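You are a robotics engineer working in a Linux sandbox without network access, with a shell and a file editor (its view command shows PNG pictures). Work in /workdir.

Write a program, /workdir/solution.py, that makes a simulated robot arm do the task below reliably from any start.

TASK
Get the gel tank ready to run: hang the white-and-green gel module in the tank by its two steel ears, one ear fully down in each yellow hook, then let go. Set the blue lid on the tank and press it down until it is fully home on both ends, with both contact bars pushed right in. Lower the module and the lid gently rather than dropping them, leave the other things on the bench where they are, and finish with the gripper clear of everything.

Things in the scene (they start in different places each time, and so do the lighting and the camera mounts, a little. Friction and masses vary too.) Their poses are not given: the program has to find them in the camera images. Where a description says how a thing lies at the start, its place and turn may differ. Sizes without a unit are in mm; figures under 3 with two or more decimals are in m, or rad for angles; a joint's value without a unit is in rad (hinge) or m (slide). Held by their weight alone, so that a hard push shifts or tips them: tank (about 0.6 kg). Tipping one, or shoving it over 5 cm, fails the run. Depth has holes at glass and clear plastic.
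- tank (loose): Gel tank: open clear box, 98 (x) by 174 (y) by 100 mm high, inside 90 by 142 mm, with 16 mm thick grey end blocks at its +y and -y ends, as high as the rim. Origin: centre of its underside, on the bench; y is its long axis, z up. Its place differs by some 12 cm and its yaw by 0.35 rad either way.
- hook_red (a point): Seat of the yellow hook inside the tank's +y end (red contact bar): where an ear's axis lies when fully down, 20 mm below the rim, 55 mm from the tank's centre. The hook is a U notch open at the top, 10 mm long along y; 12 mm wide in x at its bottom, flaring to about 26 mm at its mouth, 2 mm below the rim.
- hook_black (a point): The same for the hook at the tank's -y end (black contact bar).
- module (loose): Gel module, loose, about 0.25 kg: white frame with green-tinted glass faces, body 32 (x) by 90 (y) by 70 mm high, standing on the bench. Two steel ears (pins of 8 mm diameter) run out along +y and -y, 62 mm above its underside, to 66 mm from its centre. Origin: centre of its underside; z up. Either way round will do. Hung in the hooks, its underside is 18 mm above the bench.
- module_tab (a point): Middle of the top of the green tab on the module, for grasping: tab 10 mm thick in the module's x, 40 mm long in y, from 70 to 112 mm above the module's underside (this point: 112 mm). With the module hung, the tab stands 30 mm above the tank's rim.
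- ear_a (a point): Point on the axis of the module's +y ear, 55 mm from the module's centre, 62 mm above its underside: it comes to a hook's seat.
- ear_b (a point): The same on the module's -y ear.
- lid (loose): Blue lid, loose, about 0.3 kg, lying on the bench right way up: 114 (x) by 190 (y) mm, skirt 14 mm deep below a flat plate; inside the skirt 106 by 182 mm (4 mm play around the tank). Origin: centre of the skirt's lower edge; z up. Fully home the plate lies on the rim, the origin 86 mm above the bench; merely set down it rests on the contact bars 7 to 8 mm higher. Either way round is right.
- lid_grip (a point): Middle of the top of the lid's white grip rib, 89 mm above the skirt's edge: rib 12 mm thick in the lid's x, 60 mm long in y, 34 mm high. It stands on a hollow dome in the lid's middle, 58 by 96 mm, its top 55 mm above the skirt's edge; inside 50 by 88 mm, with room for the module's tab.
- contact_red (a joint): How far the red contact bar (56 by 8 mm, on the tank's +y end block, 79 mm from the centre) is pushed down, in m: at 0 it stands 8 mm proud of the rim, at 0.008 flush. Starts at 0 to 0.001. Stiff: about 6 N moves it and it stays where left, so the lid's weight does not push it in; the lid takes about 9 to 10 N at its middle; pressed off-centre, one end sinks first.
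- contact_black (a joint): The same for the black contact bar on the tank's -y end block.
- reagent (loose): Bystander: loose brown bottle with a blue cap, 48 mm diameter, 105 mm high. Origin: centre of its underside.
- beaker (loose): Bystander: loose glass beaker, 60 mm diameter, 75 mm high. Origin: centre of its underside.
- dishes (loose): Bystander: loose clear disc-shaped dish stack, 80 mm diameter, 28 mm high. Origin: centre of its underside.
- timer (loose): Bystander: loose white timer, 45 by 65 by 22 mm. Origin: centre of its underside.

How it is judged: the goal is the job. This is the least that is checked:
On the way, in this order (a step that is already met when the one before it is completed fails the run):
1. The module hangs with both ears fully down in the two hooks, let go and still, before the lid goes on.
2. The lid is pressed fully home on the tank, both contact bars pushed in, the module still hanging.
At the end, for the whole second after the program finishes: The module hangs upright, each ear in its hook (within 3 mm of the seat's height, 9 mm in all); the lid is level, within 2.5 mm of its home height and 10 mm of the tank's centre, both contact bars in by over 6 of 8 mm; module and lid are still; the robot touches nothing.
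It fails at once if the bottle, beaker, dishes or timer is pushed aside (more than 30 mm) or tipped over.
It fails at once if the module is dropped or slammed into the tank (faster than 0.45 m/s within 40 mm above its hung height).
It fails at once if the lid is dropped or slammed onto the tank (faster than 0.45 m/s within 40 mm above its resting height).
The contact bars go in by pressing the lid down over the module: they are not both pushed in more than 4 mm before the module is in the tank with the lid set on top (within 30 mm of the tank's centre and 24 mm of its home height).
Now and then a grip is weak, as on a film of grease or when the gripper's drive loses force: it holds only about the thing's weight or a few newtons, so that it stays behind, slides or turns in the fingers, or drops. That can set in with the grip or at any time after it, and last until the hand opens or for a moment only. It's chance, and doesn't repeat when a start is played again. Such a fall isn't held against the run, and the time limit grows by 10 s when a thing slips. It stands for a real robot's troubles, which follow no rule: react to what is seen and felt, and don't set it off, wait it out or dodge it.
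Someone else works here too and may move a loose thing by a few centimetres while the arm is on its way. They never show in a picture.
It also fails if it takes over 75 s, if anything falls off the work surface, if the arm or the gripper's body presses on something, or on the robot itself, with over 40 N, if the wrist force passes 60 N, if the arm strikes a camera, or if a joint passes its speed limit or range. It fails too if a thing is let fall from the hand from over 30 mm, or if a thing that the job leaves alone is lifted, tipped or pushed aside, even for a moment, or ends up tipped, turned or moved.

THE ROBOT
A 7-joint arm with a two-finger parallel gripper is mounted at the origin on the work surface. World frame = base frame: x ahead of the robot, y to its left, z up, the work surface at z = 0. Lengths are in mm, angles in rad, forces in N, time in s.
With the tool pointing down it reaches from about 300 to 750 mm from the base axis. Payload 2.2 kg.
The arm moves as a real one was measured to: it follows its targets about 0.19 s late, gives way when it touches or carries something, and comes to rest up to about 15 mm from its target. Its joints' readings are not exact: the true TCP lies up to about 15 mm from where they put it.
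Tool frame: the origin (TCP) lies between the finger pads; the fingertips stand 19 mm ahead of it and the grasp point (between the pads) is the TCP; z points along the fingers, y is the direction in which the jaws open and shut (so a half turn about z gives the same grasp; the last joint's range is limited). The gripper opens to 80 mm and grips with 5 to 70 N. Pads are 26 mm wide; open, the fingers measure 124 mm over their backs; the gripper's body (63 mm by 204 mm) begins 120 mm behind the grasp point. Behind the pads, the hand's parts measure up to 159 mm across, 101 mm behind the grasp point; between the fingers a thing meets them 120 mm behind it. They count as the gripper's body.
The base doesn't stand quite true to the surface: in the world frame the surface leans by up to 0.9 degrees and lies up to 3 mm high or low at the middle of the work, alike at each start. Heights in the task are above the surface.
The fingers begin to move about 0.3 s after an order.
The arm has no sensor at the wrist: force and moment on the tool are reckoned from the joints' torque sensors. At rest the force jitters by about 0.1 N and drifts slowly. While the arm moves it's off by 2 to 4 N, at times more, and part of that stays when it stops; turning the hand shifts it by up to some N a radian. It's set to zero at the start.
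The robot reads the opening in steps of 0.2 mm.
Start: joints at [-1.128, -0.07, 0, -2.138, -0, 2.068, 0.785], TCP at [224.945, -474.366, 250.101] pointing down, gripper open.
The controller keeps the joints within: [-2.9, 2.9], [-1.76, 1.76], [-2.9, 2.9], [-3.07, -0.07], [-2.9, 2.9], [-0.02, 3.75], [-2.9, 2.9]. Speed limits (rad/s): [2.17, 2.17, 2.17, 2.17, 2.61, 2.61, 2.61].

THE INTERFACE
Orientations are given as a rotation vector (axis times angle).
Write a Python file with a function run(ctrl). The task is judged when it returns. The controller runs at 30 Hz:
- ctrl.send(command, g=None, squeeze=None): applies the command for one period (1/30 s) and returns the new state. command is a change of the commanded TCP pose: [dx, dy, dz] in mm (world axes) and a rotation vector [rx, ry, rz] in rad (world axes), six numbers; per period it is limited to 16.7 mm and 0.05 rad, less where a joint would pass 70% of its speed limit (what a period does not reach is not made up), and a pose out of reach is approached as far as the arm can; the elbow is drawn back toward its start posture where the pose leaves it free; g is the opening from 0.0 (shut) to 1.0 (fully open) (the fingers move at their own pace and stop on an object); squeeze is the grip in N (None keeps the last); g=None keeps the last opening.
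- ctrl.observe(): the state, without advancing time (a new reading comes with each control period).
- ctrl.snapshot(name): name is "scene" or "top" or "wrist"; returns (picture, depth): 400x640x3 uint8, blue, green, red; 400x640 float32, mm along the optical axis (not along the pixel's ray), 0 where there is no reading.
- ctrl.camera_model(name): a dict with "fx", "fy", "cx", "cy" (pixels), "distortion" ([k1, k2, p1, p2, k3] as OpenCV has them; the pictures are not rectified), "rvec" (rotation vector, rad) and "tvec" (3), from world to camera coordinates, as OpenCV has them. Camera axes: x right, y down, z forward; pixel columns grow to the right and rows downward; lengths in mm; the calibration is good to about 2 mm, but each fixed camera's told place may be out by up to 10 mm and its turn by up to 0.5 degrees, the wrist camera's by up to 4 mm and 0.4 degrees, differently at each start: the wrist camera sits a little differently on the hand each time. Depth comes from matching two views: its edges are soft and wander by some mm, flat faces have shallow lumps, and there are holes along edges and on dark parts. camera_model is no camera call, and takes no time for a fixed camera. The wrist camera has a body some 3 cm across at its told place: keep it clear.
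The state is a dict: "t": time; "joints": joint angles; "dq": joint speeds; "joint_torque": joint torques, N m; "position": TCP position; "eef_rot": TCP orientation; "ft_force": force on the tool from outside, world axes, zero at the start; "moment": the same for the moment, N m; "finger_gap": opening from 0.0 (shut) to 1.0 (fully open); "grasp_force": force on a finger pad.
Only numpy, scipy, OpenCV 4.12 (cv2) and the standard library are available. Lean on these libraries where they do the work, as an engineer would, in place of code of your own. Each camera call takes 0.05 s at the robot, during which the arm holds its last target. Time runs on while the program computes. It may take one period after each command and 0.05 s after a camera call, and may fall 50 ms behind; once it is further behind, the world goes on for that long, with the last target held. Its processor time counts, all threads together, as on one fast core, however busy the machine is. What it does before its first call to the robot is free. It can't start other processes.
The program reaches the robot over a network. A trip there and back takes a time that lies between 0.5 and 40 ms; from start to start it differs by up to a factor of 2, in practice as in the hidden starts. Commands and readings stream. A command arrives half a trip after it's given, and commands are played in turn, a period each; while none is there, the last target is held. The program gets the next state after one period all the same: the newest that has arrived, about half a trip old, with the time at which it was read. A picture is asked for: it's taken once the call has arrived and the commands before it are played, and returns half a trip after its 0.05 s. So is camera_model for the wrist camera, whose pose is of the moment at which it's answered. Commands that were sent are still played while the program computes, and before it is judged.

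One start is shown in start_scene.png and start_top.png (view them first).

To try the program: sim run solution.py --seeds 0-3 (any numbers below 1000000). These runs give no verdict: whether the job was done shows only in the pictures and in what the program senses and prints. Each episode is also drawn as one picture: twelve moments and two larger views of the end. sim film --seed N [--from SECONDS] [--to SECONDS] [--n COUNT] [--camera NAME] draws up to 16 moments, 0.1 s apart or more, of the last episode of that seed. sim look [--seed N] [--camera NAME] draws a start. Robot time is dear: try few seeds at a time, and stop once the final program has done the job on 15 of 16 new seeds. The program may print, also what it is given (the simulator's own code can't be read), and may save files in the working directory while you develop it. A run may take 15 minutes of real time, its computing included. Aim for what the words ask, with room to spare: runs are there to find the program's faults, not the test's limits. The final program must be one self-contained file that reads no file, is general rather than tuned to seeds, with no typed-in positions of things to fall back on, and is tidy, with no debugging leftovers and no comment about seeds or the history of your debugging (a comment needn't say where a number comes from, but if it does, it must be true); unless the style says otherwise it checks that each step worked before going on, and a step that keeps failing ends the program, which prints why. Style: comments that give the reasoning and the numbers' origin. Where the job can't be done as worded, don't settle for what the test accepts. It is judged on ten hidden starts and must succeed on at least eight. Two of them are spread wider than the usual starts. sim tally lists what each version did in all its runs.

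View /workdir/start_scene.png

View /workdir/start_top.png

```bash
cd /workdir; ls -la; sim --help; sim run --help; sim film --help; sim look --help; nproc; python3 -V
```

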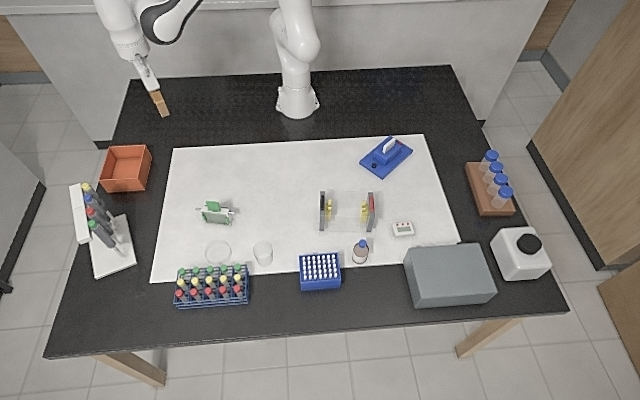

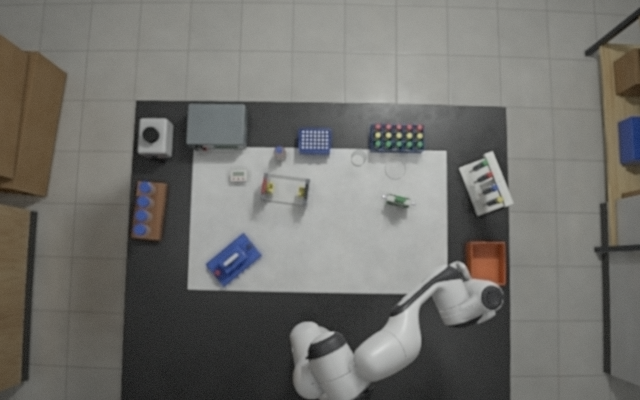

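```text
total 668
drwxr-xr-x  3 agent agent   4096 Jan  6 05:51 .
drwxr-xr-x 23 root  root    4096 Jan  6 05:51 ..
drwxr-xr-x  2 agent agent   4096 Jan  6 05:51 pics
-rw-r--r--  1 agent agent 363510 Jan  1  1970 start_scene.png
-rw-r--r--  1 agent agent 304885 Jan  1  1970 start_top.png
usage: sim [-h] {run,look,film,tally} ...

positional arguments:
  {run,look,film,tally}

options:
  -h, --help            show this help message and exit
usage: sim run [-h] [--seeds SEEDS] [--film] program

positional arguments:
  program

options:
  -h, --help     show this help message and exit
  --seeds SEEDS
  --film
usage: sim film [-h] [--seed SEED] [--from START] [--to STOP] [--n N]
                [--camera CAMERA]

options:
  -h, --help       show this help message and exit
  --seed SEED
  --from START
  --to STOP
  --n N
  --camera CAMERA
usage: sim look [-h] [--seed SEED] [--camera CAMERA]

options:
  -h, --help       show this help message and exit
  --seed SEED
  --camera CAMERA
4
Python 3.13.15
```

```bash
cd /workdir; mkdir -p d; cat > cap.py <<'E'
import numpy as np, pickle, time
def run(ctrl):
    o={}
    for n in ("scene","top","wrist"):
        o[n]=(ctrl.snapshot(n),ctrl.camera_model(n))
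        print(n,o[n][1])
    s=ctrl.observe(); print(s)
    o['s']=s
    pickle.dump(o,open('d/cap_%d.pkl'%(time.time()*1000),'wb'))
E
sim run cap.py --seeds 0-5; ls -la d pics; sim tally
```

```text
seed 0: ran (1.82 s, 0.23 s of it while the program computed)
  peaks (forces smoothed over 0.04 s; joint_speed as a share of its limit): {'wrist_N': 0.07, 'joint_speed': 0.0}
  printed:
    scene {'fx': 370.84577258041026, 'fy': 370.84577258041026, 'cx': 315.4237422181868, 'cy': 199.74651643422678, 'distortion': array([0.02609555, 0.        , 0.        , 0.        , 0.        ]), 'rvec': array([ 1.95048653,  1.78381659, -0.55223029]), 'tvec': array([ -70.26419462, -389.26149545, 1594.59228568])}
    top {'fx': 541.929938208142, 'fy': 541.929938208142, 'cx': 315.60664777355635, 'cy': 199.2859898972909, 'distortion': array([-0.097912,  0.      ,  0.      ,  0.      ,  0.      ]), 'rvec': array([ 2.14959163, -2.17068027,  0.14340238]), 'tvec': array([  10.62674202,  562.59381084, 2047.92564989])}
    wrist {'fx': 288.41437649884415, 'fy': 288.41437649884415, 'cx': 316.2883239317765, 'cy': 199.8887761108216, 'distortion': array([-0.03071875,  0.        ,  0.        ,  0.        ,  0.        ]), 'rvec': array([-0.67127274,  2.97749259,  0.41909058]), 'tvec': array([ 13.35533688, 469.80195226, 569.38075585])}
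    {'t': 0.4333, 'joints': array([-1.12802528e+00, -7.11440260e-02,  1.41943206e-03, -2.13740110e+00,
            7.00905816e-06,  2.06805827e+00,  7.85006290e-01]), 'dq': array([-0.00072506,  0.00052979, -0.00092994, -0.00068498,  0.00046382,
           -0.00137701,  0.00082865]), 'joint_torque': array([-1.32878805e-02, -2.76510746e+01, -1.66064868e-01,  2.22645670e+01,
            5.98672448e-01,  2.23606244e+00, -3.70294429e-02]), 'position': array([ 225.77265211, -474.42222009,  250.93553075]), 'eef_rot': array([ 2.65531148e+00, -1.67701367e+00,  2.31185461e-03]), 'ft_force': array([-0.05944573, -0.16038213, -0.02188214]), 'moment': array([-0.02923463,  0.01498154, -0.01133301]), 'grasp_force': 0.0, 'finger_gap': 1.0012670807453417}
seed 1: ran (1.56 s)
  peaks (forces smoothed over 0.04 s; joint_speed as a share of its limit): {'wrist_N': 0.07, 'joint_speed': 0.0}
  printed:
    scene {'fx': 370.84577258041026, 'fy': 370.84577258041026, 'cx': 315.4237422181868, 'cy': 199.74651643422678, 'distortion': array([0.02609555, 0.        , 0.        , 0.        , 0.        ]), 'rvec': array([ 1.9703585 ,  1.73247512, -0.54928493]), 'tvec': array([ -99.83299831, -392.69752329, 1567.82524719])}
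    top {'fx': 541.929938208142, 'fy': 541.929938208142, 'cx': 315.60664777355635, 'cy': 199.2859898972909, 'distortion': array([-0.097912,  0.      ,  0.      ,  0.      ,  0.      ]), 'rvec': array([ 2.13248013, -2.17548573,  0.14078956]), 'tvec': array([  41.841614  ,  552.49113784, 2065.4718925 ])}
    wrist {'fx': 288.41437649884415, 'fy': 288.41437649884415, 'cx': 316.2883239317765, 'cy': 199.8887761108216, 'distortion': array([-0.03071875,  0.        ,  0.        ,  0.        ,  0.        ]), 'rvec': array([-0.67127279,  2.97749269,  0.41908991]), 'tvec': array([ 13.35404499, 469.80356799, 569.37489491])}
    {'t': 0.25, 'joints': array([-1.12801784e+00, -7.11234418e-02,  1.41707838e-03, -2.13738203e+00,
           -2.15587198e-05,  2.06804020e+00,  7.84998824e-01]), 'dq': array([ 0.00070265,  0.00053728,  0.00068374,  0.00018257,  0.00128112,
           -0.00145386, -0.00106421]), 'joint_torque': array([ -0.096675  , -27.69250667,  -0.22403641,  22.38151456,
             0.55401358,   2.30284541,  -0.0371521 ]), 'position': array([ 225.76981985, -474.42434605,  250.93199567]), 'eef_rot': array([ 2.65532447e+00, -1.67697327e+00,  2.26494966e-03]), 'ft_force': array([-0.06929767,  0.03410627, -0.19959504]), 'moment': array([ 0.00510909,  0.00461025, -0.01010495]), 'grasp_force': 0.0, 'finger_gap': 1.0012670807453417}
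seed 2: ran (1.72 s, 0.12 s of it while the program computed)
  peaks (forces smoothed over 0.04 s; joint_speed as a share of its limit): {'wrist_N': 0.07, 'joint_speed': 0.0}
  printed:
    scene {'fx': 370.84577258041026, 'fy': 370.84577258041026, 'cx': 315.4237422181868, 'cy': 199.74651643422678, 'distortion': array([0.02609555, 0.        , 0.        , 0.        , 0.        ]), 'rvec': array([ 1.95336817,  1.78855903, -0.57376169]), 'tvec': array([ -56.21594132, -408.72808222, 1591.63321562])}
    top {'fx': 541.929938208142, 'fy': 541.929938208142, 'cx': 315.60664777355635, 'cy': 199.2859898972909, 'distortion': array([-0.097912,  0.      ,  0.      ,  0.      ,  0.      ]), 'rvec': array([ 2.1795437 , -2.14647731,  0.16446714]), 'tvec': array([-1.04337770e+00,  5.71461604e+02,  2.07308203e+03])}
    wrist {'fx': 288.41437649884415, 'fy': 288.41437649884415, 'cx': 316.2883239317765, 'cy': 199.8887761108216, 'distortion': array([-0.03071875,  0.        ,  0.        ,  0.        ,  0.        ]), 'rvec': array([-0.67127306,  2.9774926 ,  0.41909008]), 'tvec': array([ 13.35667489, 469.81357135, 569.36847115])}
    {'t': 0.4083, 'joints': array([-1.12798813e+00, -7.11601301e-02,  1.40410614e-03, -2.13736976e+00,
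           -3.65689593e-06,  2.06800544e+00,  7.85009328e-01]), 'dq': array([-0.00105941,  0.001648  ,  0.00033485, -0.00136068,  0.00011829,
           -0.00030977, -0.00052078]), 'joint_torque': array([ -0.11162693, -27.74705215,  -0.24988762,  22.35334355,
             0.55629678,   2.29262386,  -0.03723402]), 'position': array([ 225.78036772, -474.41684997,  250.95390605]), 'eef_rot': array([ 2.65532804e+00, -1.67697973e+00,  2.29774428e-03]), 'ft_force': array([ 0.01904707, -0.1157114 , -0.10948411]), 'moment': array([ 0.0120399 , -0.00286107,  0.01682816]), 'grasp_force': 0.0, 'finger_gap': 1.0012670807453417}
seed 3: ran (1.74 s, 0.17 s of it while the program computed)
  peaks (forces smoothed over 0.04 s; joint_speed as a share of its limit): {'wrist_N': 0.07, 'joint_speed': 0.0}
  printed:
    scene {'fx': 370.84577258041026, 'fy': 370.84577258041026, 'cx': 315.4237422181868, 'cy': 199.74651643422678, 'distortion': array([0.02609555, 0.        , 0.        , 0.        , 0.        ]), 'rvec': array([ 1.9602549 ,  1.7798343 , -0.56653542]), 'tvec': array([ -55.93758282, -411.77973751, 1592.74007872])}
    top {'fx': 541.929938208142, 'fy': 541.929938208142, 'cx': 315.60664777355635, 'cy': 199.2859898972909, 'distortion': array([-0.097912,  0.      ,  0.      ,  0.      ,  0.      ]), 'rvec': array([ 2.19292118, -2.14122144,  0.12664427]), 'tvec': array([   9.72257606,  541.61207199, 2082.75984306])}
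    wrist {'fx': 288.41437649884415, 'fy': 288.41437649884415, 'cx': 316.2883239317765, 'cy': 199.8887761108216, 'distortion': array([-0.03071875,  0.        ,  0.        ,  0.        ,  0.        ]), 'rvec': array([-0.67127293,  2.97749261,  0.41909003]), 'tvec': array([ 13.35589967, 469.80544641, 569.37804905])}
    {'t': 0.425, 'joints': array([-1.12799132e+00, -7.11572498e-02,  1.44893684e-03, -2.13737243e+00,
           -1.51432976e-05,  2.06806184e+00,  7.84988230e-01]), 'dq': array([-0.00025034,  0.00064887,  0.00045841,  0.00056308,  0.00013993,
            0.00063423, -0.00041131]), 'joint_torque': array([-6.40438455e-02, -2.76177469e+01, -2.07493438e-01,  2.23164678e+01,
            5.90170832e-01,  2.27310369e+00, -2.00295048e-02]), 'position': array([ 225.80413408, -474.42239568,  250.95614023]), 'eef_rot': array([ 2.65535266e+00, -1.67686882e+00,  2.35410526e-03]), 'ft_force': array([-0.12883747,  0.15232592, -0.06888375]), 'moment': array([ 0.00301882,  0.00201621, -0.01190383]), 'grasp_force': 0.0, 'finger_gap': 1.0012670807453417}
seed 4: ran (1.61 s)
  peaks (forces smoothed over 0.04 s; joint_speed as a share of its limit): {'wrist_N': 0.07, 'joint_speed': 0.0}
  printed:
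    scene {'fx': 370.84577258041026, 'fy': 370.84577258041026, 'cx': 315.4237422181868, 'cy': 199.74651643422678, 'distortion': array([0.02609555, 0.        , 0.        , 0.        , 0.        ]), 'rvec': array([ 1.94648032,  1.75879703, -0.585241  ]), 'tvec': array([ -85.08140566, -363.8675389 , 1602.31530461])}
    top {'fx': 541.929938208142, 'fy': 541.929938208142, 'cx': 315.60664777355635, 'cy': 199.2859898972909, 'distortion': array([-0.097912,  0.      ,  0.      ,  0.      ,  0.      ]), 'rvec': array([ 2.16268059, -2.14269594,  0.13998392]), 'tvec': array([  19.60315047,  557.71082949, 2066.25925636])}
    wrist {'fx': 288.41437649884415, 'fy': 288.41437649884415, 'cx': 316.2883239317765, 'cy': 199.8887761108216, 'distortion': array([-0.03071875,  0.        ,  0.        ,  0.        ,  0.        ]), 'rvec': array([-0.67127265,  2.97749268,  0.41909027]), 'tvec': array([ 13.35262226, 469.80071025, 569.37407972])}
    {'t': 0.2917, 'joints': array([-1.12802854e+00, -7.11372029e-02,  1.41485096e-03, -2.13739845e+00,
            2.47747671e-06,  2.06802899e+00,  7.85030905e-01]), 'dq': array([ 1.94554299e-04, -2.31415497e-04,  1.98217459e-04, -1.26761019e-04,
           -8.00820952e-05,  9.44463744e-04,  1.07943081e-03]), 'joint_torque': array([ -0.16666757, -27.63047081,  -0.28189978,  22.26584321,
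             0.58434638,   2.29411389,  -0.0625601 ]), 'position': array([ 225.76460572, -474.41710312,  250.93058541]), 'eef_rot': array([ 2.65529862e+00, -1.67706180e+00,  2.26439253e-03]), 'ft_force': array([ 0.03370822, -0.06203176, -0.12336357]), 'moment': array([ 0.00446833, -0.00839438, -0.00536772]), 'grasp_force': 0.0, 'finger_gap': 1.0012670807453417}
seed 5: ran (1.57 s)
  peaks (forces smoothed over 0.04 s; joint_speed as a share of its limit): {'wrist_N': 0.07, 'joint_speed': 0.0}
  printed:
    scene {'fx': 370.84577258041026, 'fy': 370.84577258041026, 'cx': 315.4237422181868, 'cy': 199.74651643422678, 'distortion': array([0.02609555, 0.        , 0.        , 0.        , 0.        ]), 'rvec': array([ 1.9429417 ,  1.79078443, -0.55289495]), 'tvec': array([ -54.9724707 , -404.61095507, 1587.29907715])}
    top {'fx': 541.929938208142, 'fy': 541.929938208142, 'cx': 315.60664777355635, 'cy': 199.2859898972909, 'distortion': array([-0.097912,  0.      ,  0.      ,  0.      ,  0.      ]), 'rvec': array([ 2.14574942, -2.18450211,  0.15227219]), 'tvec': array([  17.16848392,  550.00389447, 2058.55467352])}
    wrist {'fx': 288.41437649884415, 'fy': 288.41437649884415, 'cx': 316.2883239317765, 'cy': 199.8887761108216, 'distortion': array([-0.03071875,  0.        ,  0.        ,  0.        ,  0.        ]), 'rvec': array([-0.6712728 ,  2.9774926 ,  0.41909017]), 'tvec': array([ 13.35760674, 469.81286117, 569.37245105])}
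    {'t': 0.2583, 'joints': array([-1.12797741e+00, -7.11725079e-02,  1.38619018e-03, -2.13736113e+00,
            4.20434294e-06,  2.06806567e+00,  7.85032078e-01]), 'dq': array([ 7.46978631e-05, -1.58966066e-03, -1.23003816e-04,  2.72045403e-04,
            1.03930618e-04,  1.09499572e-03,  1.41393150e-04]), 'joint_torque': array([ -0.0480519 , -27.67554828,  -0.19287476,  22.30497692,
             0.60135169,   2.23831074,  -0.04201917]), 'position': array([ 225.78811653, -474.43769249,  250.96976072]), 'eef_rot': array([ 2.65526893e+00, -1.67700489e+00,  2.41243840e-03]), 'ft_force': array([ 0.05840232, -0.12845214, -0.12714616]), 'moment': array([-0.04061329,  0.02112668, -0.00526929]), 'grasp_force': 0.0, 'finger_gap': 1.0012670807453417}
6 run
d:
total 31520
drwxr-xr-x 2 agent agent    4096 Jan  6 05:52 .
drwxr-xr-x 4 agent agent    4096 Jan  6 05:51 ..
-rw-r--r-- 1 agent agent 5377847 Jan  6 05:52 cap_1799214744205.pkl
-rw-r--r-- 1 agent agent 5377847 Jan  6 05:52 cap_1799214745243.pkl
-rw-r--r-- 1 agent agent 5377847 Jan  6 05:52 cap_1799214746208.pkl
-rw-r--r-- 1 agent agent 5377847 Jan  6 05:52 cap_1799214746340.pkl
-rw-r--r-- 1 agent agent 5377847 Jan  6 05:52 cap_1799214751331.pkl
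-rw-r--r-- 1 agent agent 5377847 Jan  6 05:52 cap_1799214753437.pkl

pics:
total 8
drwxr-xr-x 2 agent agent 4096 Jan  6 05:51 .
drwxr-xr-x 4 agent agent 4096 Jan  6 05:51 ..
version 1, cap.py: 6 runs, on seeds 0-5; peak wrist force 0 N, highest fall 0 mm, largest shift of a thing to be left alone 0 mm
The program as it stands hasn't run.
```

```bash
cd /workdir; cat > v.py <<'E'
import pickle,glob,cv2,numpy as np
from scipy.spatial.transform import Rotation as R
fs=sorted(glob.glob('d/cap_*.pkl'))
rows=[]
for f in fs:
    o=pickle.load(open(f,'rb'))
    r=[]
    for n in('scene','top'):
        (im,d),m=o[n]
        r.append(im[110:310,130:490] if n=='scene' else im[120:320,150:510])
    rows.append(cv2.resize(np.hstack(r),None,fx=2,fy=2,interpolation=cv2.INTER_CUBIC))
cv2.imwrite('a.png',np.vstack(rows[:3]));cv2.imwrite('b.png',np.vstack(rows[3:]))
r=[]
for n in('scene','top','wrist'):
    (im,d),m=o[n]
    lo,hi=np.percentile(d[d>0],[2,80]) if (d>0).any() else (0,1)
    dd=cv2.applyColorMap(np.clip((d-lo)/(hi-lo)*255,0,255).astype('u1'),cv2.COLORMAP_TURBO);dd[d==0]=0
    r.append(np.hstack([im,dd]))
    Rm=R.from_rotvec(m['rvec']).as_matrix();print(n,-Rm.T@m['tvec'],lo,hi)
cv2.imwrite('c.png',np.vstack(r))
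s=o['s'];Rt=R.from_rotvec(s['eef_rot']).as_matrix();print(Rt)
print(Rt.T@(-Rm.T@m['tvec']-s['position']));print(Rt.T@Rm.T)
E
python3 v.py
```

View /workdir/a.png

View /workdir/b.png

View /workdir/c.png

```text
scene [1232.76016771  -50.07225485 1078.90940121] 1021.33908203125 1967.337158203125
top [ 292.13751999   44.40399447 2110.24414211] 1409.7625659179687 2959.2759277343753
wrist [ 272.98380864 -544.1835753   417.65011048] 79.83847412109375 459.7173583984375
[[ 4.29705727e-01 -9.02968697e-01  7.20933145e-04]
 [-9.02967034e-01 -4.29706322e-01 -1.73559492e-03]
 [ 1.87697741e-03  9.48162126e-05 -9.99998234e-01]]
[  83.5713474   -12.63018186 -166.52497987]
[[-7.64732735e-04 -9.60662511e-01 -2.77717400e-01]
 [ 9.99999491e-01 -5.51671724e-04 -8.45326946e-04]
 [ 6.58865070e-04 -2.77717905e-01  9.60662444e-01]]
```

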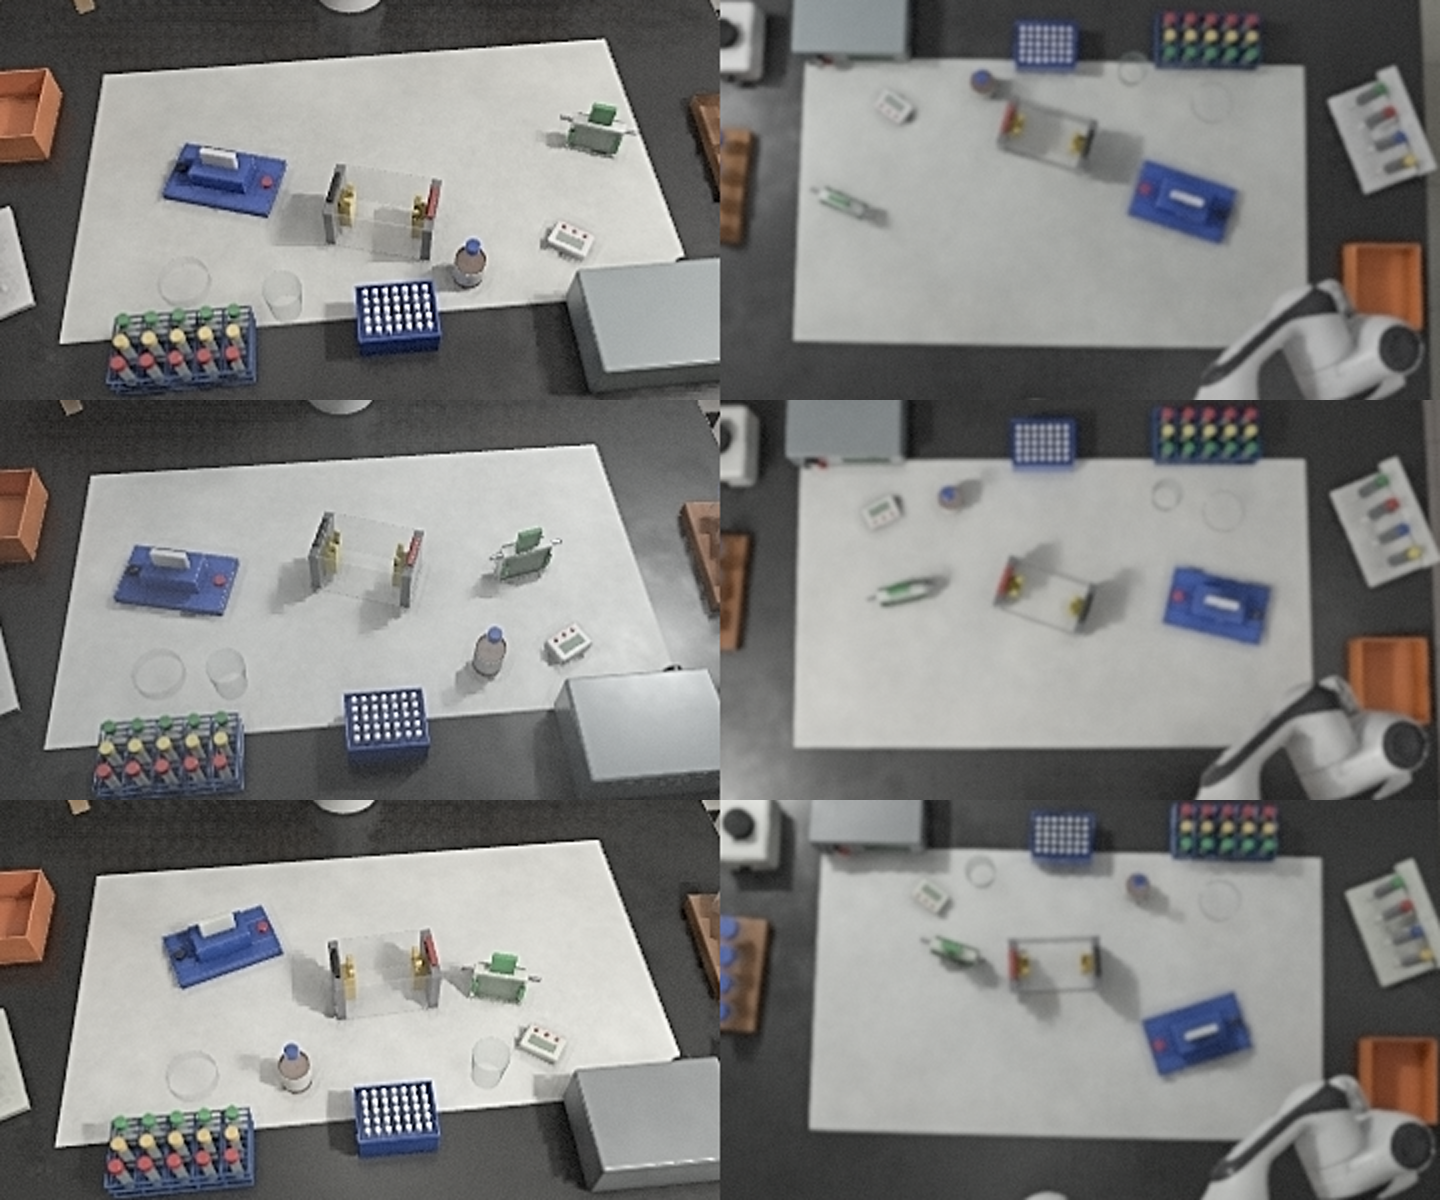

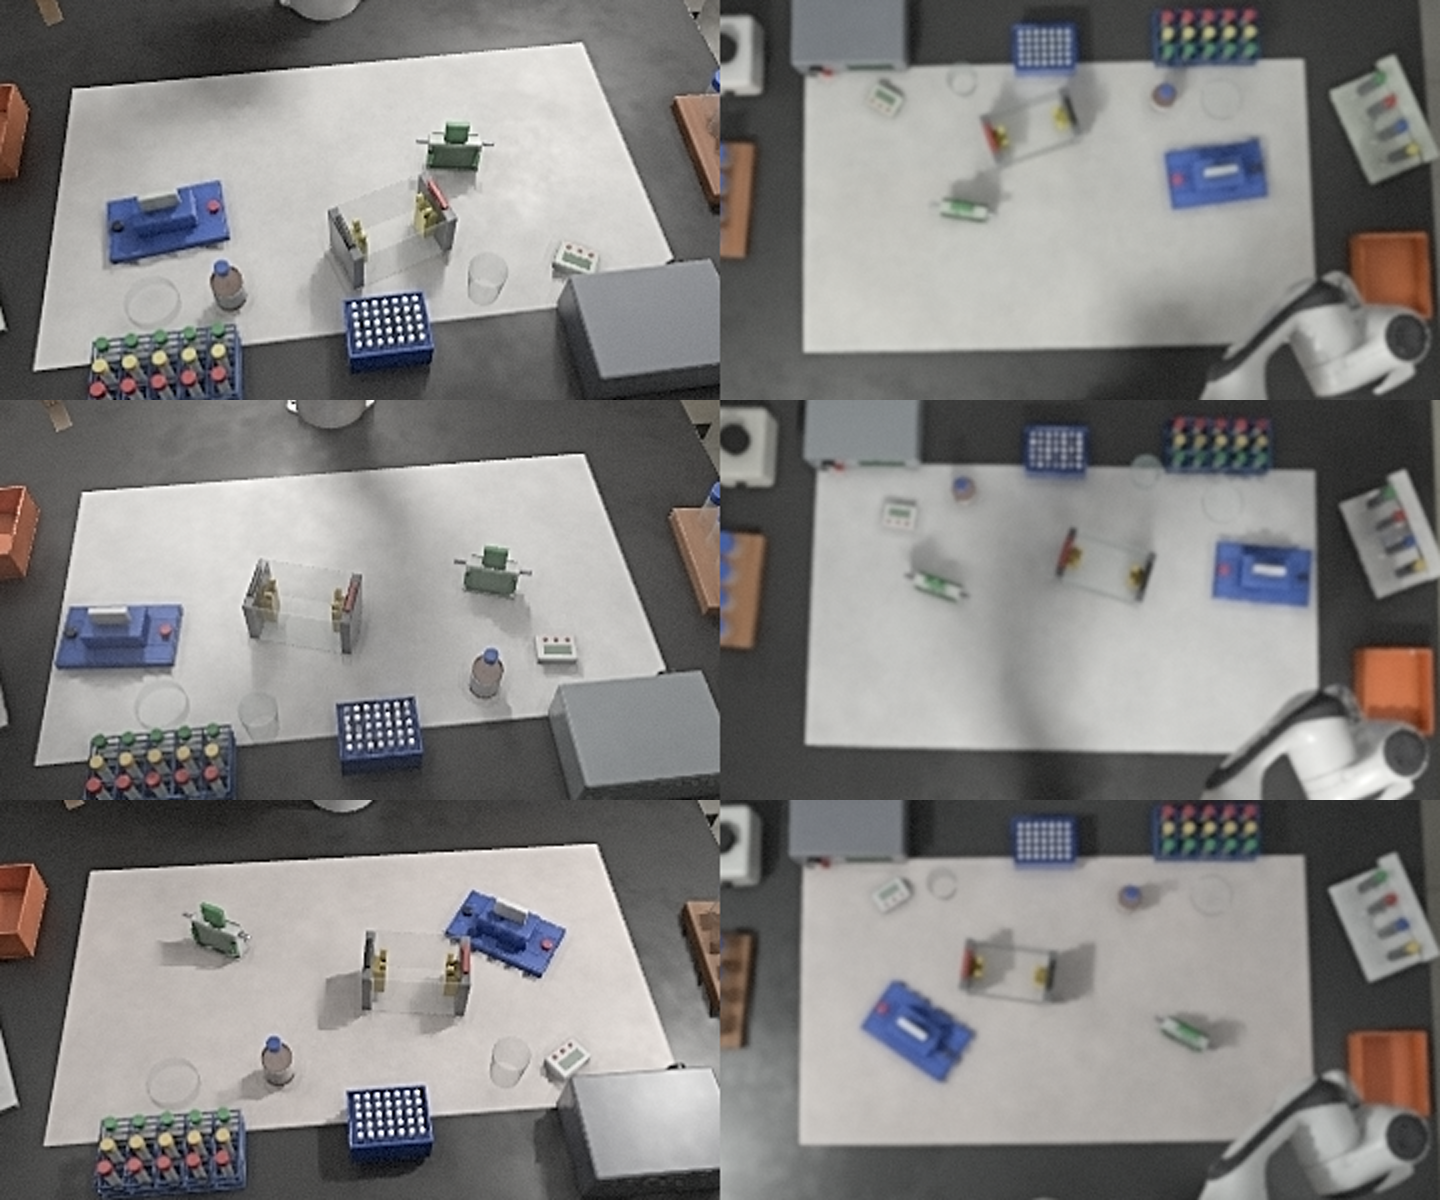

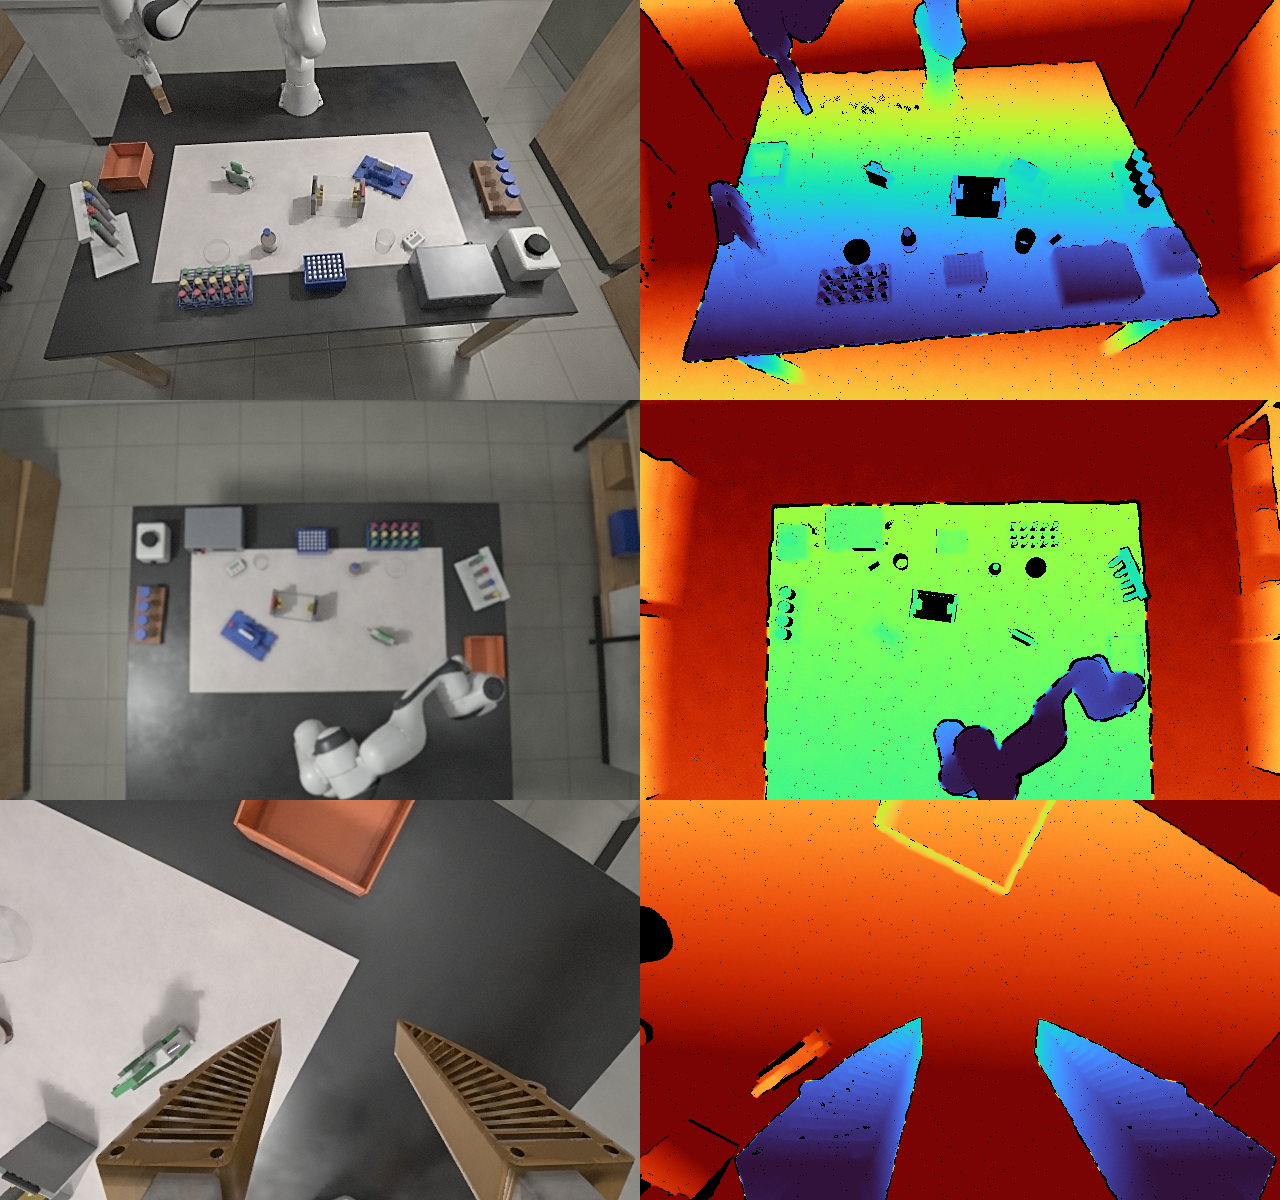

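```bash
cd /workdir; cat > v2.py <<'E'
import pickle,glob,cv2,numpy as np
from scipy.spatial.transform import Rotation as R
def cloud(d,m):
    K=np.array([[m['fx'],0,m['cx']],[0,m['fy'],m['cy']],[0,0,1]])
    uv=np.stack(np.meshgrid(np.arange(640.),np.arange(400.)),-1).reshape(-1,1,2)
    xy=cv2.undistortPoints(uv,K,m['distortion']).reshape(400,640,2)
    P=np.dstack([xy,np.ones((400,640))])*d[...,None]
    return (P-m['tvec'])@R.from_rotvec(m['rvec']).as_matrix()
if __name__=='__main__':
  for f in sorted(glob.glob('d/cap_*.pkl'))[::2]:
    o=pickle.load(open(f,'rb'));print(f)
    for n in('scene','top'):
        (im,d),m=o[n];P=cloud(d,m);h=cv2.cvtColor(im,cv2.COLOR_BGR2HSV).astype(int)
        k=(d>0)&(abs(P[...,2])<20)&(P[...,0]>280)&(P[...,0]<700)&(abs(P[...,1])<400)
        A=np.c_[P[k][:,:2]-[500,0],np.ones(k.sum())];c=np.linalg.lstsq(A,P[k][:,2],rcond=None)[0];print(n,'plane',c.round(4),np.std(A@c-P[k][:,2]))
        if n=='top':continue
        for cn,(a,b,s) in dict(green=(45,85,60),yellow=(18,34,90),blue=(100,125,110),red=(172,184,100)).items():
            H=h[...,0].copy()
            if cn=='red':H[H<90]+=180
            mk=(H>=a)&(H<=b)&(h[...,1]>s)&(h[...,2]>40)&(d>0)&(P[...,2]>-30)&(np.hypot(P[...,0],P[...,1])<850)
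            nl,lab=cv2.connectedComponents(mk.astype('u1'))
            for i in range(1,nl):
                q=P[lab==i]
                if len(q)>10:print('  ',cn,len(q),np.median(q,0).round(),q[:,2].max().round(),np.median(h[lab==i],0))
E
python3 v2.py
```

```text
d/cap_1799214744205.pkl
scene plane [ 4.9000e-03 -1.1000e-03 -3.1835e+00] 4.985466576884779
   green 38 [464. 416.  95.] 106.0 [ 62.   69.5 101.5]
   yellow 50 [593. -35.  69.] 83.0 [ 23.  106.  113.5]
   yellow 33 [622.  82.  73.] 91.0 [ 22. 113.  84.]
   blue 73 [424. 671.  99.] 106.0 [113. 124. 146.]
   blue 39 [471. 672. 105.] 110.0 [113. 117. 188.]
   blue 28 [487. 662.  98.] 102.0 [115.  170.5  69. ]
   blue 21 [520. 665. 103.] 107.0 [113. 118. 193.]
   blue 12 [532. 652.  97.] 101.0 [116.  141.5  62. ]
   blue 1039 [ 502. -236.   15.] 56.0 [113. 123. 137.]
   blue 13 [ 586. -610.  216.] 220.0 [113. 114. 135.]
   blue 82 [796.  78.  49.] 54.0 [114.  136.5  68. ]
   blue 17 [750.  38.  51.] 56.0 [114. 140.  49.]
   blue 65 [792. -22.  48.] 55.0 [114. 126.  87.]
   blue 11 [751.  -7.  49.] 53.0 [114. 125.  58.]
   blue 304 [820.  29.  33.] 57.0 [113. 152.  61.]
top plane [ 0.0085 -0.0084  2.8868] 6.869772036690637
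d/cap_1799214746208.pkl
scene plane [ 0.0043 -0.0105  0.416 ] 4.262754029140269
   green 78 [557. 222.  93.] 109.0 [ 62.   68.5 146.5]
   green 20 [ 773. -258.   81.] 86.0 [ 65.5  68.  148.5]
   green 14 [ 773. -218.   81.] 87.0 [ 65.5  68.5 151.5]
   green 30 [ 767. -301.   76.] 86.0 [ 66.   69.5 149.5]
   green 27 [ 772. -337.   81.] 88.0 [ 67.  67. 149.]
   yellow 12 [ 553. -632.  227.] 229.0 [ 21.  96. 190.]
   yellow 34 [535.  92.  75.] 85.0 [ 21. 111. 105.]
   yellow 16 [540. -31.  80.] 90.0 [ 21.  111.5 139. ]
   blue 250 [480. 653.  98.] 106.0 [112.  128.  165.5]
   blue 965 [ 431. -252.   21.] 66.0 [112. 128. 140.]
   blue 29 [801.  73.  54.] 60.0 [112. 130.  76.]
   blue 280 [826.  20.  31.] 59.0 [112.  139.5 105. ]
top plane [-3.0000e-03 -9.3000e-03  6.0813e+00] 6.350997196094109
d/cap_1799214751331.pkl
scene plane [-2.50000e-03 -5.40000e-03  1.01227e+01] 2.614085245323012
   blue 58 [420. 657. 111.] 117.0 [112.  121.  113.5]
   blue 70 [472. 656. 111.] 117.0 [112.  123.  150.5]
   blue 68 [524. 650. 112.] 118.0 [112. 123. 153.]
   blue 29 [ 550. -342.   53.] 64.0 [113. 116. 111.]
   blue 21 [ 567. -434.   49.] 61.0 [113. 116.  96.]
   blue 45 [818.  32.  56.] 64.0 [113. 125.  55.]
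top plane [ 8.0000e-04 -6.2000e-03 -8.1267e+00] 6.543659923988542
```

```bash
cd /workdir; cat > v3.py <<'E'
from v2 import *
rows=[]
for f in sorted(glob.glob('d/cap_*.pkl')):
    o=pickle.load(open(f,'rb'))
    (im,d),m=o['scene'];h=cv2.cvtColor(im,cv2.COLOR_BGR2HSV)
    out=np.zeros_like(im)
    for col,(a,b,s) in {(0,255,0):(45,85,35),(0,255,255):(16,36,55),(255,0,0):(100,125,70),(0,0,255):(170,186,70)}.items():
        H=h[...,0].astype(int)
        if a==170:H[H<90]+=180
        out[(H>=a)&(H<=b)&(h[...,1]>s)&(h[...,2]>35)]=col
    out[(d==0)]//=2
    rows.append(cv2.resize(out[110:310,130:490],None,fx=2,fy=2,interpolation=0))
cv2.imwrite('a.png',np.hstack([np.vstack(rows[:3]),np.vstack(rows[3:])]))
E
python3 v3.py
```

View /workdir/a.png

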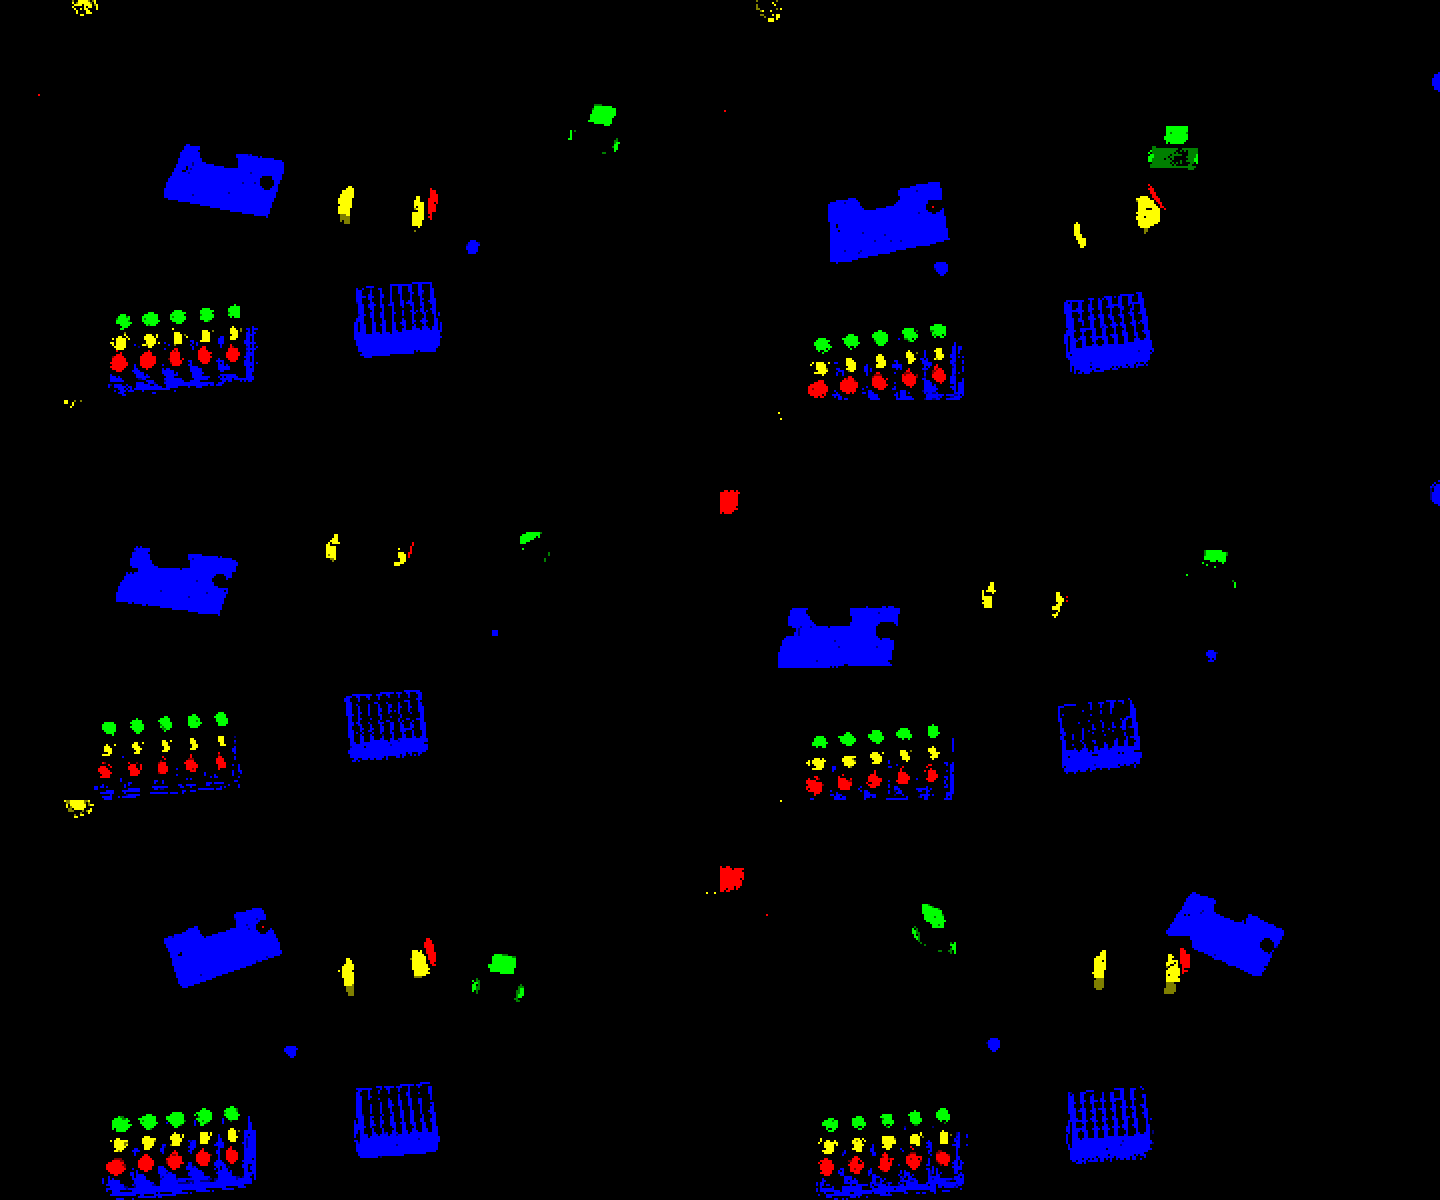

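```bash
cd /workdir; cat > ex.py <<'E'
import numpy as np, pickle, time, cv2
from scipy.spatial.transform import Rotation as R
def cloud(d,m):
    K=np.array([[m['fx'],0,m['cx']],[0,m['fy'],m['cy']],[0,0,1]])
    uv=np.stack(np.meshgrid(np.arange(640.),np.arange(400.)),-1).reshape(-1,1,2)
    xy=cv2.undistortPoints(uv,K,m['distortion']).reshape(400,640,2)
    P=np.dstack([xy,np.ones((400,640))])*d[...,None]
    return (P-m['tvec'])@R.from_rotvec(m['rvec']).as_matrix()
def down(psi): return R.from_euler('z',psi)*R.from_euler('x',np.pi)
def run(ctrl):
    im,d=ctrl.snapshot('scene');P=cloud(d,ctrl.camera_model('scene'));h=cv2.cvtColor(im,cv2.COLOR_BGR2HSV)
    ok=(d>0)&(P[...,0]>250)&(P[...,0]<720)&(abs(P[...,1])<480)&(P[...,2]<130)
    def f(a,b,s): return P[ok&(h[...,0]>=a)&(h[...,0]<=b)&(h[...,1]>s)]
    g=f(45,85,35);g=np.median(g[g[:,2]>70],0);y=f(16,36,55).mean(0);b=np.median(f(100,125,70),0)
    print(g,y,b)
    st=dict(p=np.array([224.945,-474.366,250.101]),r=down(-1.127));log=[];shots=[]
    def go(p,psi,T,w=0.8,gr=None):
        p0,r0=st['p'],st['r'];rv=(down(psi)*r0.inv()).as_rotvec();n=int(T*30)
        for i in range(1,n+int(w*30)+1):
            u=min(1,i/n);u=u*u*(3-2*u);pp=p0+u*(p-p0);rr=R.from_rotvec(rv*u)*r0
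            s=ctrl.send(np.r_[pp-st['p'],(rr*st['r'].inv()).as_rotvec()],g=gr);st['p'],st['r']=pp,rr
            log.append((pp,rr.as_rotvec(),s))
    def shot(tag):
        shots.append((tag,ctrl.snapshot('wrist'),ctrl.camera_model('wrist'),ctrl.observe()))
        s=ctrl.observe();print(tag,(s['position']-st['p']).round(1),(R.from_rotvec(s['eef_rot'])*st['r'].inv()).as_rotvec().round(4),s['ft_force'].round(1),s['joints'].round(2))
    H=np.pi/2
    go(np.array([480,-150,250.]),H,3,0)
    for n,c in(('mod',g),('tank',y),('lid',b)):
        go(np.r_[c[:2],220],H,2);shot(n+'220')
        go(np.r_[c[:2],150],H,1);shot(n+'150')
        go(np.r_[c[0],c[1]-80,180],H,1);shot(n+'off')
        if n=='tank':
            go(np.r_[c[0],c[1]-170,220],H,1);shot(n+'off2')
            go(np.r_[c[0]-100,c[1]-40,220],H,1,gr=0.15);shot(n+'off3')
            go(np.r_[c[0],c[1],220],H,1,gr=1);shot(n+'220b')
    pickle.dump((log,shots),open('d/ex_%d.pkl'%g[0],'wb'))
E
sim run ex.py --seeds 1; ls d pics
```

```text
seed 1: ran (30.42 s, 0.14 s of it while the program computed)
  peaks (forces smoothed over 0.04 s; joint_speed as a share of its limit): {'wrist_N': 1.21, 'joint_speed': 0.35}
  printed:
    [474.74627221 181.80063903  86.2210765 ] [619.22143578  84.98016926  71.56315891] [ 559.83635045 -301.68130372   17.8337318 ]
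    mod220 [-5.2 -1.5  1.8] [0.009  0.0107 0.0086] [-4.6  9.   1. ] [ 0.07 -0.11  0.28 -2.25  0.05  2.14 -0.47]
    mod150 [-0.9  0.5  2.7] [0.0097 0.0163 0.0081] [-4.2  8.6  0.9] [ 0.2   0.01  0.16 -2.31  0.02  2.31 -0.44]
    modoff [ 9.4  5.1 -2. ] [ 0.0123 -0.0106 -0.015 ] [-3.4  9.2  0.6] [ 0.18 -0.08  0.03 -2.35  0.02  2.28 -0.57]
    tank220 [0.6 4.4 0.4] [ 0.0127 -0.0196 -0.013 ] [-3.9  8.6  0.7] [ 0.15  0.24 -0.01 -1.83  0.01  2.08 -0.64]
    tank150 [-1.   2.9  2.4] [ 0.0063  0.0125 -0.0147] [-3.7 10.1 -0.3] [ 0.15  0.33 -0.01 -1.87  0.01  2.19 -0.64]
    tankoff [ 8.6  0.9 -2.5] [ 0.0017 -0.018  -0.0126] [-4.9  9.6 -0.3] [ 0.04  0.29 -0.04 -1.87  0.01  2.17 -0.77]
    tankoff2 [ 5.4  0.6 -3.1] [-0.0047 -0.0175 -0.0095] [-4.   9.7  0.6] [-0.08  0.26 -0.06 -1.81  0.01  2.08 -0.92]
    tankoff3 [2.7 1.5 0.5] [0.009  0.0171 0.011 ] [-3.8  8.8 -0.6] [ 0.03 -0.03  0.06 -2.17  0.01  2.12 -0.72]
    tank220b [ 1.3  2.3 -0.1] [ 0.0208 -0.018   0.011 ] [-4.1  9.   0.3] [ 0.08  0.24  0.05 -1.82  0.01  2.08 -0.66]
    lid220 [0.8 0.1 0.3] [-0.0172 -0.0129 -0.004 ] [-3.4  9.5  0.6] [-0.38  0.27 -0.13 -1.78  0.03  2.07 -1.29]
    lid150 [-0.   2.5  2.2] [ 0.0066  0.0109 -0.0031] [-3.   8.5  0.1] [-0.43  0.36 -0.06 -1.82  0.03  2.17 -1.29]
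    lidoff [2.  2.8 1. ] [-0.0084 -0.017  -0.0094] [-3.1  9.2 -0.6] [-0.55  0.43 -0.05 -1.64  0.03  2.09 -1.39]
seed 1 drawn, picture: /workdir/pics/film_7_1.png
1 run
d:
cap_1799214744205.pkl
cap_1799214745243.pkl
cap_1799214746208.pkl
cap_1799214746340.pkl
cap_1799214751331.pkl
cap_1799214753437.pkl
ex_474.pkl

pics:
film_7_1.png
```

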